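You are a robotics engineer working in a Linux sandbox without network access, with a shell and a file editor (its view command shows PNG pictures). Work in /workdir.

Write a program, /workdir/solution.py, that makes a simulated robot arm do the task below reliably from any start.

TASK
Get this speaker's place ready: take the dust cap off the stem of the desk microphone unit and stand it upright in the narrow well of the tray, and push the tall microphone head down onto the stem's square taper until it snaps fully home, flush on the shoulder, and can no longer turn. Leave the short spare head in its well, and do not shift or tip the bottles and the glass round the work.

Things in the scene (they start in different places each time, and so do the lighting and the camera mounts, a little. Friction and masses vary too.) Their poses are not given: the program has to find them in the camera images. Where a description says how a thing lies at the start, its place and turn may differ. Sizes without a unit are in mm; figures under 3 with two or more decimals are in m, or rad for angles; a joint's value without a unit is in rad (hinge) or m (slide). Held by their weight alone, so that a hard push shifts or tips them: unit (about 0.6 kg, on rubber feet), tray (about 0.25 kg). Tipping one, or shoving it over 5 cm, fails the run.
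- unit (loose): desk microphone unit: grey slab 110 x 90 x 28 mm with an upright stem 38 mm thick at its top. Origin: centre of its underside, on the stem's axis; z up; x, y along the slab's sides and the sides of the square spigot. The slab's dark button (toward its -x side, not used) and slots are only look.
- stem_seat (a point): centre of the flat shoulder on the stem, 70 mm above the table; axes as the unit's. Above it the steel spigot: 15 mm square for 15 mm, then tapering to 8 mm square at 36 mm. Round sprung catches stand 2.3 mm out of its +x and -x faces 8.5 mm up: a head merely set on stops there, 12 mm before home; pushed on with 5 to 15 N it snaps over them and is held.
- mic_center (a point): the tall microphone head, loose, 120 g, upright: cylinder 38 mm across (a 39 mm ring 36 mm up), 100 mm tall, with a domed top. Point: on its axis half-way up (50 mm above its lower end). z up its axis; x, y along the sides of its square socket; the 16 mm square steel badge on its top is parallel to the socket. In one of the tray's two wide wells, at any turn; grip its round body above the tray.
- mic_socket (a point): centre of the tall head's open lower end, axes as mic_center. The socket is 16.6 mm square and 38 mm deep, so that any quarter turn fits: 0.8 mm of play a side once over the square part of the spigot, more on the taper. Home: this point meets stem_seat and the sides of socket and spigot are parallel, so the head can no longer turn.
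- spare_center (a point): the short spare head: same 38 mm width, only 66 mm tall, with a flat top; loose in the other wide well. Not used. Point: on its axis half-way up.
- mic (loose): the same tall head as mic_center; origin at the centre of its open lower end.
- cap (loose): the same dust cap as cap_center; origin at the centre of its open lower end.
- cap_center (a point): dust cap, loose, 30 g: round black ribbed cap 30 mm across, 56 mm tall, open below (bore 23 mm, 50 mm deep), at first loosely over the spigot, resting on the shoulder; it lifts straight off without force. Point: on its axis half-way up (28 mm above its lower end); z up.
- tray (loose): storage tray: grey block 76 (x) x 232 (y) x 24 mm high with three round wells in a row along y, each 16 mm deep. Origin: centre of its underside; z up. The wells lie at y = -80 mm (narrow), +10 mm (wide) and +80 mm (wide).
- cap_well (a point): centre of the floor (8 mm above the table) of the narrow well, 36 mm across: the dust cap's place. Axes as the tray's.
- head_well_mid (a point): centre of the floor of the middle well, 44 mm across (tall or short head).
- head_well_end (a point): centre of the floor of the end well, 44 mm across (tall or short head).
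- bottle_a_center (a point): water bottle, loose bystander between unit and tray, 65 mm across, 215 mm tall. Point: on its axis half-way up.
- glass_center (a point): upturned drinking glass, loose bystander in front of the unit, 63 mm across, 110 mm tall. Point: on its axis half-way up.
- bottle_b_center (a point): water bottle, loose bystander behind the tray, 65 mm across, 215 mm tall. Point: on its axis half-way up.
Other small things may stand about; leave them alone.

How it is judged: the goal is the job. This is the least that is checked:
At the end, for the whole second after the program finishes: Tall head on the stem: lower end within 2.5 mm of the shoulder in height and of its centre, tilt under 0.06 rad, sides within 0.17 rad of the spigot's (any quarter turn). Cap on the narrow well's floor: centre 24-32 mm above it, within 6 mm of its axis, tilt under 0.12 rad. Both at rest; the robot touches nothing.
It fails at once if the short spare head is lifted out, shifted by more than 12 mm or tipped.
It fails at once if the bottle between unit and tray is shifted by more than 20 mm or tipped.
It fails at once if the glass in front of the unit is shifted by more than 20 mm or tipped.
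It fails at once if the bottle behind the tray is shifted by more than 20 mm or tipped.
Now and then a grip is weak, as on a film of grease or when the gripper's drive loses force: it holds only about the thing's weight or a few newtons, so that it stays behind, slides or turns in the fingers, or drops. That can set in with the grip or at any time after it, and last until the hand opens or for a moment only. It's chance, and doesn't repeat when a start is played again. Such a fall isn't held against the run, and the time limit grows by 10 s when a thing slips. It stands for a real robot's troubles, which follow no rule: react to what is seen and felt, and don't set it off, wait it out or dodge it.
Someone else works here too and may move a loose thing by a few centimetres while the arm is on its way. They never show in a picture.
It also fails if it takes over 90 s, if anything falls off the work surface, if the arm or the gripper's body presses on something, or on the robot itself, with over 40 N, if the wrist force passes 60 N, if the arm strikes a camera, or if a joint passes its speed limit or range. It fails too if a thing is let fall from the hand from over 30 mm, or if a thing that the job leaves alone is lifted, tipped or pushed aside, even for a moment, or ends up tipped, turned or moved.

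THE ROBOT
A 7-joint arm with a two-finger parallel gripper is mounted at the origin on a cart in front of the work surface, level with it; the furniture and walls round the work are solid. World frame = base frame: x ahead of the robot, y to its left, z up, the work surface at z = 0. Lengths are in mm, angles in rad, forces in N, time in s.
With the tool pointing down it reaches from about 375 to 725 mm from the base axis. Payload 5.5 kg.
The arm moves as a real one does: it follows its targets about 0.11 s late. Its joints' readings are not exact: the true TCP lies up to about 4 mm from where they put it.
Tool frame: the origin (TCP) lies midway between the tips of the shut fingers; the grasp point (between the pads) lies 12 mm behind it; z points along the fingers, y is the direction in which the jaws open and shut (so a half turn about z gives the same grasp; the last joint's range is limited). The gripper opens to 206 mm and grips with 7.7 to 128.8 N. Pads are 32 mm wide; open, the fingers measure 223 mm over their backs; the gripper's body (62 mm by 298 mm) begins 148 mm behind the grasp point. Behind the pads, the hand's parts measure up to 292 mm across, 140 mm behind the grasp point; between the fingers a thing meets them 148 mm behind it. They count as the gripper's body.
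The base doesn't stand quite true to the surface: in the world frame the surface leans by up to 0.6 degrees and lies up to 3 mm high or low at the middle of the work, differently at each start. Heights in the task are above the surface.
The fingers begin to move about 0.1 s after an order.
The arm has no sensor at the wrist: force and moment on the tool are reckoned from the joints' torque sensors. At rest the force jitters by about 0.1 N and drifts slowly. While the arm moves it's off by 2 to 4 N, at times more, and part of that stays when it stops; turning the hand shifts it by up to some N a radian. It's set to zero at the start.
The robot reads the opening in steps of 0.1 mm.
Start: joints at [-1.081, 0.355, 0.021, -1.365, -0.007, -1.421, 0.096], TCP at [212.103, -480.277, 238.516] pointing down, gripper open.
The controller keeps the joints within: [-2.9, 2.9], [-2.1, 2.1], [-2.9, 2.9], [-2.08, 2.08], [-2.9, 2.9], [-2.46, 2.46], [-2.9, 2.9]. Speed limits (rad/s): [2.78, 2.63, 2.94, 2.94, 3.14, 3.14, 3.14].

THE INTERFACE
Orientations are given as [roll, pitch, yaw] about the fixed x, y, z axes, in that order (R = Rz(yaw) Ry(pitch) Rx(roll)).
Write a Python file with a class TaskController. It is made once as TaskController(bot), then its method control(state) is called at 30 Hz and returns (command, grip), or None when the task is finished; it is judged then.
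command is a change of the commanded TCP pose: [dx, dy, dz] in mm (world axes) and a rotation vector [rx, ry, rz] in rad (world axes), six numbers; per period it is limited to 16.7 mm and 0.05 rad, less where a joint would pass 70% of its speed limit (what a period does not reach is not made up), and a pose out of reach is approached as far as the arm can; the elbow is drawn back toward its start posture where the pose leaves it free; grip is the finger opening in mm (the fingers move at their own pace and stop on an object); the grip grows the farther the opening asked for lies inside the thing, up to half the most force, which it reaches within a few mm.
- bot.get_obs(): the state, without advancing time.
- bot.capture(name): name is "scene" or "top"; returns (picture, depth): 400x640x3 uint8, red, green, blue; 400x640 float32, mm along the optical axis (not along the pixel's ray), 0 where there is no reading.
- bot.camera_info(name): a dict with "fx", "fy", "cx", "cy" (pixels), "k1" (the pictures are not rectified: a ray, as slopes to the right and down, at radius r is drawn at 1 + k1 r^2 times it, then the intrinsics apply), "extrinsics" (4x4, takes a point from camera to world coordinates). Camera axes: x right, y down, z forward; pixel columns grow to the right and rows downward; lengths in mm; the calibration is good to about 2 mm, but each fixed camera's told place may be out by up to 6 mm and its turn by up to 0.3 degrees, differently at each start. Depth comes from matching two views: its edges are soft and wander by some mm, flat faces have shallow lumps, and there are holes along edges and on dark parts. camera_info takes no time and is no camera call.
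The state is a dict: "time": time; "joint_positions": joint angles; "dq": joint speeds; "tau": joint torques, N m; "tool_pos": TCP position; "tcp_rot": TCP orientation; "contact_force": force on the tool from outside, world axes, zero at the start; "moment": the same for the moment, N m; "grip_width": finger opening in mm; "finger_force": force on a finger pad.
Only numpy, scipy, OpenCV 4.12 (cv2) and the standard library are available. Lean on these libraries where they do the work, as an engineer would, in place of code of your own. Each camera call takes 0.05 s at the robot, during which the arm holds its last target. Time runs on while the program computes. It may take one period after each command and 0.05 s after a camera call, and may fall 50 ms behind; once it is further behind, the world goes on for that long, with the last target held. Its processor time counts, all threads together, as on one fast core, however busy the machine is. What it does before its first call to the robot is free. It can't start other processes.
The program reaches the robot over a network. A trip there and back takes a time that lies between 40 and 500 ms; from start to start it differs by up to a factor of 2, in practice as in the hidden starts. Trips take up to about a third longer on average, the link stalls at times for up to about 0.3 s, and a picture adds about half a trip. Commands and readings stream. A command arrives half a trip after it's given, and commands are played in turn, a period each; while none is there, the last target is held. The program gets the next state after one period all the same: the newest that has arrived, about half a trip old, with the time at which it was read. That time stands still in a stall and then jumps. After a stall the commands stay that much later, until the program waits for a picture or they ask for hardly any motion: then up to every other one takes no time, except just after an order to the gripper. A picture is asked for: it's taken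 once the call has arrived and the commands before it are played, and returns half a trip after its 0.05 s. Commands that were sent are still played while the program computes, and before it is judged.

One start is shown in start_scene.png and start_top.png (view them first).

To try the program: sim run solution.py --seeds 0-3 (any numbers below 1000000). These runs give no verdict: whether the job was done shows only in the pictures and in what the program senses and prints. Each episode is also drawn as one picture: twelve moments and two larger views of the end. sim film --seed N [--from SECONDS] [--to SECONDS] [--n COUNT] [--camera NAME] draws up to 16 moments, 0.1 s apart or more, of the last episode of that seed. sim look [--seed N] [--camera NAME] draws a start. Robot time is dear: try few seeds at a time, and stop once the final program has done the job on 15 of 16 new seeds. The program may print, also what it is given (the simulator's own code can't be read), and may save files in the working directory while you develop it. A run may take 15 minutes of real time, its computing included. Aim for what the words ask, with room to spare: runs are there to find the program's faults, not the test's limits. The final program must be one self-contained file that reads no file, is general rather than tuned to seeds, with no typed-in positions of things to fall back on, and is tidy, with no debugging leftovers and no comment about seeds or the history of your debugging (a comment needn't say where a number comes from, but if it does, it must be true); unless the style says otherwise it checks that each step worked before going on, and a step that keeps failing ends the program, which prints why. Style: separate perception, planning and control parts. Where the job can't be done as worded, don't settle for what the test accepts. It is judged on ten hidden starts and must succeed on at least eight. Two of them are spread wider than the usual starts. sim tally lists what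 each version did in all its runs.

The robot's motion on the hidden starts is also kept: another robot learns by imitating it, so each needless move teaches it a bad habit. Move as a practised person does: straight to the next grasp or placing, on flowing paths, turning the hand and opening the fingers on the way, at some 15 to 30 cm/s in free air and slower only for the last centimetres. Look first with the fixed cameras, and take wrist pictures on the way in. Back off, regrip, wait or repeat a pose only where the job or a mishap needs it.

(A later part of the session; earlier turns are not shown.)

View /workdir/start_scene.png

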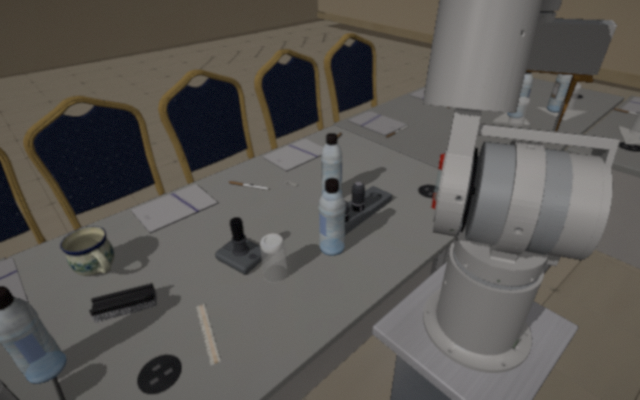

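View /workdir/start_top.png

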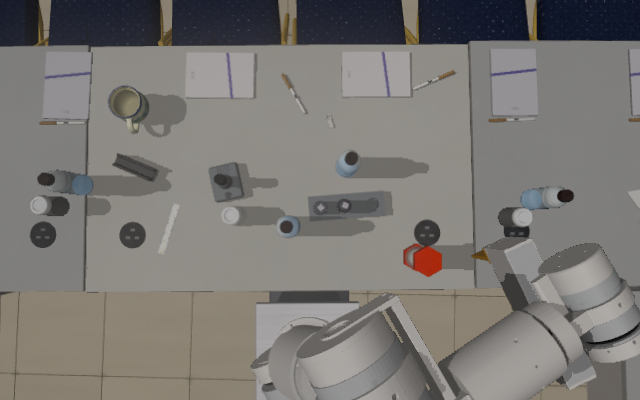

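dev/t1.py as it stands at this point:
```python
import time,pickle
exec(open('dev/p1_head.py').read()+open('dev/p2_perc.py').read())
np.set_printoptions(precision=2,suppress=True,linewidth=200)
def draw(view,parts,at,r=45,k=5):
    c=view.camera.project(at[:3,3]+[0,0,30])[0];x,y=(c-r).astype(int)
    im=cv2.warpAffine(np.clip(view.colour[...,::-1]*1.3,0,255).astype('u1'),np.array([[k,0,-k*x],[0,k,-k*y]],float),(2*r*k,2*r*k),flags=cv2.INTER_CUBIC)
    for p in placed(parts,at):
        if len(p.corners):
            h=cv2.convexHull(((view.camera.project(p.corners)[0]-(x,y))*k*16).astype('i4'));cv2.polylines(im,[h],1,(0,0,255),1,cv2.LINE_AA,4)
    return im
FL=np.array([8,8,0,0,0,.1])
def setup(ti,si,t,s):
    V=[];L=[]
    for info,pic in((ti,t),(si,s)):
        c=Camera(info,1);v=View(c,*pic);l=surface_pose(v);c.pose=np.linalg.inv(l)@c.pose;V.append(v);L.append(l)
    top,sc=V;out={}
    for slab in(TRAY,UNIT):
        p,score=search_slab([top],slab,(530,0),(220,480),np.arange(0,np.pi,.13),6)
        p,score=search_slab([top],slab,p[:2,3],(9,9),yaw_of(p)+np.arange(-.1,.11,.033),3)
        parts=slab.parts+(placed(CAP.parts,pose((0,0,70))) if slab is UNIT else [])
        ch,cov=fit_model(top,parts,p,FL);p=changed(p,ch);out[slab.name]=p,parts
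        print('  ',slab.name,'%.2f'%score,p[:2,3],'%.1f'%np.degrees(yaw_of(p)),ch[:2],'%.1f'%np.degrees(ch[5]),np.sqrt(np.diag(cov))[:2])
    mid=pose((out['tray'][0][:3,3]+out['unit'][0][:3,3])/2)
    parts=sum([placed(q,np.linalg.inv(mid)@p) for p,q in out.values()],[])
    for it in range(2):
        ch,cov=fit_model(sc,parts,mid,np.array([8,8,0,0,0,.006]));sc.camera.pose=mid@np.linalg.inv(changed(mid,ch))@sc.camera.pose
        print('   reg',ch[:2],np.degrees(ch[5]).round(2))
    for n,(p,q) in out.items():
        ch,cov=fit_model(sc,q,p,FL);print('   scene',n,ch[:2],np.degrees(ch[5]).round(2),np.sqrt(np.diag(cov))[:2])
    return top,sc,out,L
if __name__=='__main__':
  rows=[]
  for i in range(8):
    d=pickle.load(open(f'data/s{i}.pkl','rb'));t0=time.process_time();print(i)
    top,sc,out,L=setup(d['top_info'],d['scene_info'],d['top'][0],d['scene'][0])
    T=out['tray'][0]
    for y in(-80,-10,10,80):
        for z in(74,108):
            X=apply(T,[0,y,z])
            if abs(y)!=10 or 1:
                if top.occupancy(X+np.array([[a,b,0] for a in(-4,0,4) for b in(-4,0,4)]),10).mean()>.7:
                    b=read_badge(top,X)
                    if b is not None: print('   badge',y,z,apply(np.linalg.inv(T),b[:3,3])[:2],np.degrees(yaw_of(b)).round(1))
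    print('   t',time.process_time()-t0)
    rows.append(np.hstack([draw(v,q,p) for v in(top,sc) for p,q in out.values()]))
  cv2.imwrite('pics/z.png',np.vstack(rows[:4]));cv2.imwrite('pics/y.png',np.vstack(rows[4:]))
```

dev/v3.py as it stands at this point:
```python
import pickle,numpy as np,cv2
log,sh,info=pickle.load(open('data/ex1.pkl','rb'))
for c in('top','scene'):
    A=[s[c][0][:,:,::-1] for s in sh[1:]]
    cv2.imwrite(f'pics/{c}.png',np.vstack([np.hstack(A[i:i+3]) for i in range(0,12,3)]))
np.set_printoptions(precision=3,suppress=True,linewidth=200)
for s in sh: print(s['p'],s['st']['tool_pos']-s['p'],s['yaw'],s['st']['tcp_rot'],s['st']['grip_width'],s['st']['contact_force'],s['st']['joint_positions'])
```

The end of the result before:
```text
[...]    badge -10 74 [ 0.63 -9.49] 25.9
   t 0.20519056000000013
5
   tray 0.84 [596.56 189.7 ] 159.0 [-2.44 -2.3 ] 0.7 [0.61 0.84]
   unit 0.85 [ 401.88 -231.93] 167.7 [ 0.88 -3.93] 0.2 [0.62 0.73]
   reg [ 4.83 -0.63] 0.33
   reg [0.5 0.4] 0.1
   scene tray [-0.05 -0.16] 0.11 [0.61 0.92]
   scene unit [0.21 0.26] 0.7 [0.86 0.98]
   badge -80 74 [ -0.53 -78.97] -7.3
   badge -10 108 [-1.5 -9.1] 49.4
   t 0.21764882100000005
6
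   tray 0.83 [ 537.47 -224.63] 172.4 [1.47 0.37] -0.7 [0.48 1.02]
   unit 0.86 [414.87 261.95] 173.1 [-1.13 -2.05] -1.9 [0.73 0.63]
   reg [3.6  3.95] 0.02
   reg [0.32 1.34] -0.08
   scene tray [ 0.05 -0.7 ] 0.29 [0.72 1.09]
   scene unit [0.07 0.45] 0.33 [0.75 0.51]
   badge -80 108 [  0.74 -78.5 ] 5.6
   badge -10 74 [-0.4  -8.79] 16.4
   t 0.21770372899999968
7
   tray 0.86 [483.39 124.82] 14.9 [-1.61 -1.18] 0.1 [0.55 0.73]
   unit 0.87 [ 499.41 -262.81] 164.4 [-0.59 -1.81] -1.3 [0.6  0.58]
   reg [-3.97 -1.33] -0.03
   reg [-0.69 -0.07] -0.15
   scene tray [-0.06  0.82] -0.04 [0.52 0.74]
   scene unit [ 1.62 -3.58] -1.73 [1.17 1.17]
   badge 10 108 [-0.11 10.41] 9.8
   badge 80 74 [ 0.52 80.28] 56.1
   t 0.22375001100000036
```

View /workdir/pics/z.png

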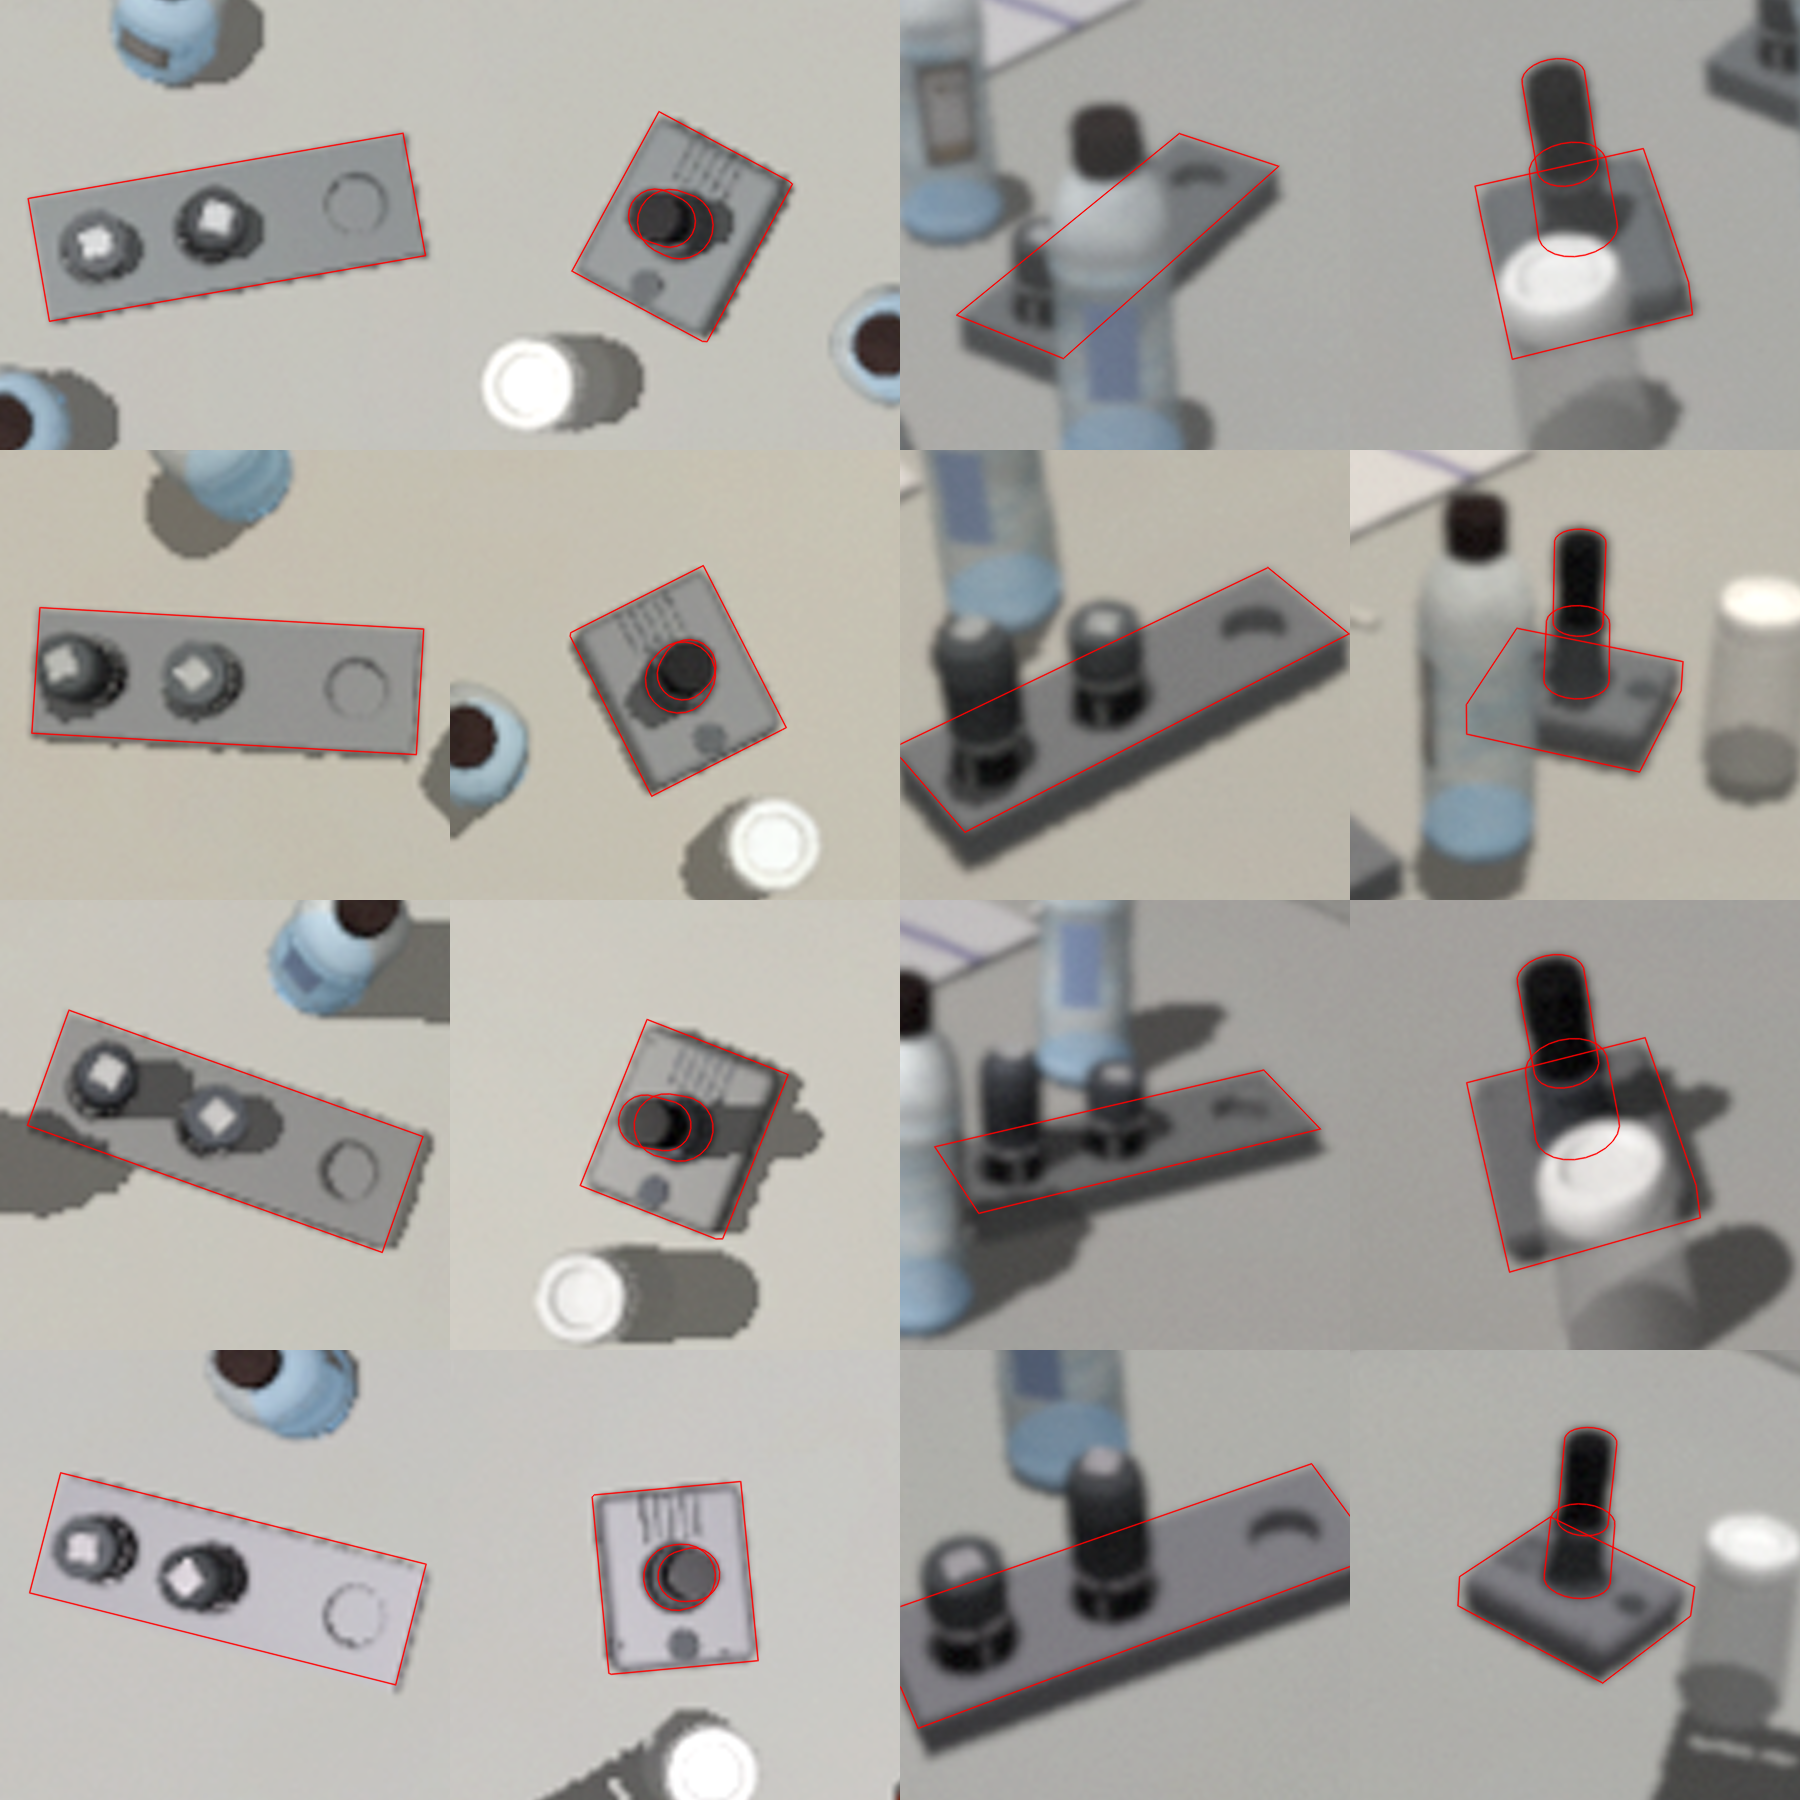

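```bash
cd /workdir; cat > dev/t2.py <<'E'
src=open('dev/t1.py').read().split("if __name__")[0];exec(src)
import io,contextlib
def rslab(z0,z1,r,b):
    P=[]
    for a in np.arange(0,4):
        for t in np.linspace(0,np.pi/2,4)+a*np.pi/2:
            c=np.sign([np.cos(a*np.pi/2+.7),np.sin(a*np.pi/2+.7)])*(np.array([55,45])-r)
            for rr,z in((r,z0),(r,z1-b),(r-.3*b,z1-.3*b),(r-b,z1)):P.append([*(c+rr*np.array([np.cos(t),np.sin(t)])),z])
    return block(55,45,z0,z1)._replace(corners=np.array(P))
for g,z0,r,b,r0 in((1,2,6,4,20),(2.2,2,6,4,20),(2.2,3,8,6,21),(2.2,0,6,3,22),(1.5,2,6,4,20)):
  UNIT=UNIT._replace(parts=[rslab(z0,28,r,b),round_part((r0,28),(19,70))])
  res={};dd=[]
  for i in range(8):
    d=pickle.load(open(f'data/s{i}.pkl','rb'))
    f=lambda p:((p[0]/255.)**g*(255 if g==1 else 300),p[1])
    with contextlib.redirect_stdout(io.StringIO()): top,sc,out,L=setup(d['top_info'],d['scene_info'],f(d['top'][0]),f(d['scene'][0]))
    for vn,v in(('top',top),('sc',sc)):
      for n,(p,q) in out.items():
        ch,_=fit_model(v,q,p,FL)
        if vn=='sc':dd.append(ch[:2])
        for k,part in enumerate(placed(q,changed(p,ch))):
            if len(part.corners):res.setdefault((vn,n,k),[]).extend(match_outline(v,part,2)[2])
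  print(g,z0,r,b,r0,'rms',np.sqrt(np.mean(np.square(dd))),np.abs(dd).max())
  print('   ',{k:'%.2f %.2f'%(np.median(v),np.median(np.abs(v))) for k,v in res.items()})
log,sh,info=pickle.load(open('data/ex1.pkl','rb'))
for g in(1,2.2):
  f=lambda p:((p[0]/255.)**g*(255 if g==1 else 300),p[1])
  top,sc,out,L=setup(info['top'],info['scene'],f(sh[0]['top']),f(sh[0]['scene']));rows=[]
  for k,s in enumerate(sh):
    st=log[0][3] if k==0 else next(l[3] for l in log if l[3]['time']>s['st']['time']+.5) if k<12 else s['st']
    H=np.linalg.inv(L[0])@pose(st['tool_pos'],Rotation.from_euler('xyz',st['tcp_rot']).as_rotvec());o='';r=[]
    for v in(View(top.camera,*f(s['top'])),View(sc.camera,*f(s['scene']))):
        ch,cov=fit_model(v,HAND_BODY,H,np.array([8,8,5,0,0,.005]));H2=changed(H,ch);c2,cov=fit_model(v,HAND_BODY,H2,np.array([8,8,5,0,0,.005]))
        e=match_outline(v,placed(HAND_BODY,H2)[0],2)[2]
        o+=f' {ch[:3]+c2[:3]} sd{np.sqrt(np.diag(cov))[:3]} {np.median(e):.2f}';r.append(draw(v,placed(HAND_BODY,pose((0,0,225))),changed(H2,c2)@pose((0,0,-225)),r=110,k=2))
    print(k,o);rows.append(np.hstack(r))
cv2.imwrite('pics/z.png',np.vstack([np.hstack([rows[a],rows[b]]) for a,b in((0,3),(6,7),(8,9),(10,11))]))
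E
OPENBLAS_NUM_THREADS=1 python3 dev/t2.py
```

View /workdir/pics/z.png

```text
1 2 6 4 20 rms 1.0304690912485504 2.8952165964508674
    {('top', 'tray', 0): '0.09 0.27', ('top', 'unit', 0): '0.09 0.18', ('top', 'unit', 1): '0.48 0.49', ('top', 'unit', 2): '-0.01 0.22', ('sc', 'tray', 0): '0.04 0.13', ('sc', 'unit', 0): '-0.13 0.35', ('sc', 'unit', 1): '-0.56 0.73', ('sc', 'unit', 2): '-0.42 0.47'}
2.2 2 6 4 20 rms 0.9755047329796921 3.4485832115619086
    {('top', 'tray', 0): '0.07 0.29', ('top', 'unit', 0): '0.14 0.23', ('top', 'unit', 1): '0.63 0.63', ('top', 'unit', 2): '0.19 0.35', ('sc', 'tray', 0): '0.00 0.12', ('sc', 'unit', 0): '0.03 0.31', ('sc', 'unit', 1): '-0.02 0.50', ('sc', 'unit', 2): '0.21 0.33'}
2.2 3 8 6 21 rms 1.0304369046113875 3.335260874412193
    {('top', 'tray', 0): '0.07 0.29', ('top', 'unit', 0): '0.21 0.25', ('top', 'unit', 1): '0.40 0.42', ('top', 'unit', 2): '0.16 0.33', ('sc', 'tray', 0): '-0.00 0.12', ('sc', 'unit', 0): '0.19 0.31', ('sc', 'unit', 1): '-0.08 0.49', ('sc', 'unit', 2): '0.22 0.34'}
2.2 0 6 3 22 rms 0.9136095069684608 2.8242929513391553
    {('top', 'tray', 0): '0.07 0.29', ('top', 'unit', 0): '0.11 0.22', ('top', 'unit', 1): '0.04 0.09', ('top', 'unit', 2): '0.17 0.30', ('sc', 'tray', 0): '-0.00 0.11', ('sc', 'unit', 0): '-0.14 0.40', ('sc', 'unit', 1): '-0.17 0.42', ('sc', 'unit', 2): '0.21 0.37'}
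1.5 2 6 4 20 rms 0.8998530471883242 2.8316127146662
    {('top', 'tray', 0): '0.09 0.28', ('top', 'unit', 0): '0.10 0.20', ('top', 'unit', 1): '0.53 0.54', ('top', 'unit', 2): '0.04 0.26', ('sc', 'tray', 0): '0.02 0.12', ('sc', 'unit', 0): '-0.09 0.33', ('sc', 'unit', 1): '-0.29 0.63', ('sc', 'unit', 2): '-0.12 0.31'}
   tray 0.86 [549.68 -70.41] 10.1 [-1.32 -1.41] 0.8 [0.52 0.83]
   unit 0.87 [500.71 191.4 ] 152.1 [-2.29 -0.6 ] 1.2 [0.69 0.71]
   reg [-10.13  -0.71] -0.07
   reg [-1.62 -0.84] 0.14
   scene tray [-0.26  0.79] 0.5 [0.88 1.07]
   scene unit [ 0.66 -0.54] 0.66 [0.98 0.71]
0  [ 2.95 -1.69 -3.33] sd[0.61 0.7  0.99] -0.17 [ 6.7   2.79 -3.12] sd[0.49 0.73 0.59] -0.35
1  [ 2.15 -0.37 -3.35] sd[0.44 0.54 0.68] -0.15 [ 2.84 -2.27 -3.77] sd[0.48 0.44 0.27] 0.03
2  [ 2.12 -0.69 -2.88] sd[0.44 0.54 0.67] -0.09 [ 2.71 -2.43 -3.95] sd[0.49 0.46 0.28] 0.12
3  [ 2.13 -0.45 -3.23] sd[0.45 0.55 0.68] -0.11 [ 2.67 -2.46 -3.83] sd[0.5  0.45 0.28] 0.04
4  [ 2.08 -0.45 -3.28] sd[0.43 0.54 0.68] -0.13 [ 2.66 -2.52 -3.85] sd[0.47 0.43 0.28] 0.08
5  [ 2.14 -0.49 -3.06] sd[0.44 0.55 0.68] -0.11 [ 2.88 -2.33 -3.74] sd[0.48 0.44 0.27] 0.08
6  [ 4.51  3.88 -0.73] sd[1.14 1.18 0.84] -0.55 [ 6.55  0.55 -4.69] sd[1.01 0.54 0.56] 0.08
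7  [ 6.32  4.51 -3.42] sd[0.53 2.49 0.89] 0.09 [ 7.04  1.14 -4.25] sd[0.36 0.38 0.32] -0.33
8  [ 5.71  1.15 -3.33] sd[0.65 0.57 0.96] 0.03 [ 6.79  0.96 -4.63] sd[0.36 0.49 0.39] -0.30
9  [ 1.8   0.89 -3.28] sd[0.77 0.65 1.16] -0.11 [ 5.39  1.72 -4.55] sd[0.45 0.73 0.51] -0.21
10  [-1.36  0.19 -3.  ] sd[0.58 0.44 1.01] 0.00 [ 2.76  1.42 -4.04] sd[1.31 0.44 0.51] 0.18
11  [ 5.44 -0.19 -3.26] sd[0.54 0.67 0.93] -0.09 [ 3.84  0.49 -4.05] sd[0.65 0.58 0.48] 0.19
12  [ 3.83 -0.18 -2.29] sd[0.54 0.75 1.09] -0.23 [ 4.31  0.92 -3.52] sd[0.93 0.98 0.69] -0.35
   tray 0.86 [549.98 -70.21] 10.1 [-1.02 -1.21] 0.8 [0.53 0.85]
   unit 0.87 [500.91 191.84] 152.1 [-2.09 -0.16] 1.3 [0.75 0.74]
   reg [-10.81  -1.62] 0.03
   reg [-0.97 -0.52] 0.16
   scene tray [-0.12  0.69] 0.43 [0.87 1.05]
   scene unit [ 0.06 -0.33] 0.69 [0.84 0.65]
0  [ 3.1  -1.46 -3.34] sd[0.62 0.69 0.95] -0.21 [ 5.81  4.34 -2.08] sd[0.63 0.74 0.58] -0.20
1  [ 2.18 -0.35 -3.39] sd[0.44 0.54 0.67] -0.06 [ 2.67 -2.12 -3.27] sd[0.47 0.42 0.26] 0.07
2  [ 2.17 -0.66 -2.88] sd[0.44 0.55 0.67] -0.01 [ 2.58 -2.21 -3.39] sd[0.47 0.43 0.27] 0.04
3  [ 2.19 -0.41 -3.19] sd[0.46 0.56 0.68] -0.03 [ 2.44 -2.26 -3.3 ] sd[0.47 0.42 0.27] 0.05
4  [ 2.09 -0.46 -3.19] sd[0.43 0.53 0.68] -0.05 [ 2.36 -2.49 -3.32] sd[0.46 0.41 0.27] 0.07
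5  [ 2.16 -0.41 -3.08] sd[0.44 0.54 0.68] -0.06 [ 2.73 -2.14 -3.33] sd[0.45 0.4  0.26] 0.08
6  [ 4.4   3.85 -0.82] sd[1.14 1.18 0.84] -0.76 [ 6.47  0.52 -4.31] sd[1.15 0.6  0.66] 0.10
7  [ 6.41  2.46 -3.88] sd[0.52 1.47 0.9 ] 0.63 [ 7.22  1.89 -3.38] sd[0.37 0.39 0.32] -0.25
8  [ 5.78  1.42 -3.25] sd[0.62 0.52 0.95] -0.01 [ 6.69  1.71 -3.66] sd[0.36 0.5  0.4 ] -0.23
9  [ 1.79  0.87 -3.34] sd[0.77 0.63 1.15] -0.12 [ 4.98  2.38 -3.81] sd[0.45 0.71 0.52] -0.15
10  [-1.32  0.36 -2.84] sd[0.55 0.43 1.  ] 0.01 [ 2.52  2.   -3.19] sd[1.43 0.43 0.48] 0.06
11  [ 5.46 -0.11 -3.29] sd[0.54 0.67 0.93] -0.11 [ 3.36  0.78 -3.46] sd[0.68 0.61 0.45] 0.09
12  [ 3.93 -0.1  -2.18] sd[0.52 0.73 1.09] -0.22 [ 3.09  1.03 -3.04] sd[1.12 1.14 0.73] -0.28
```

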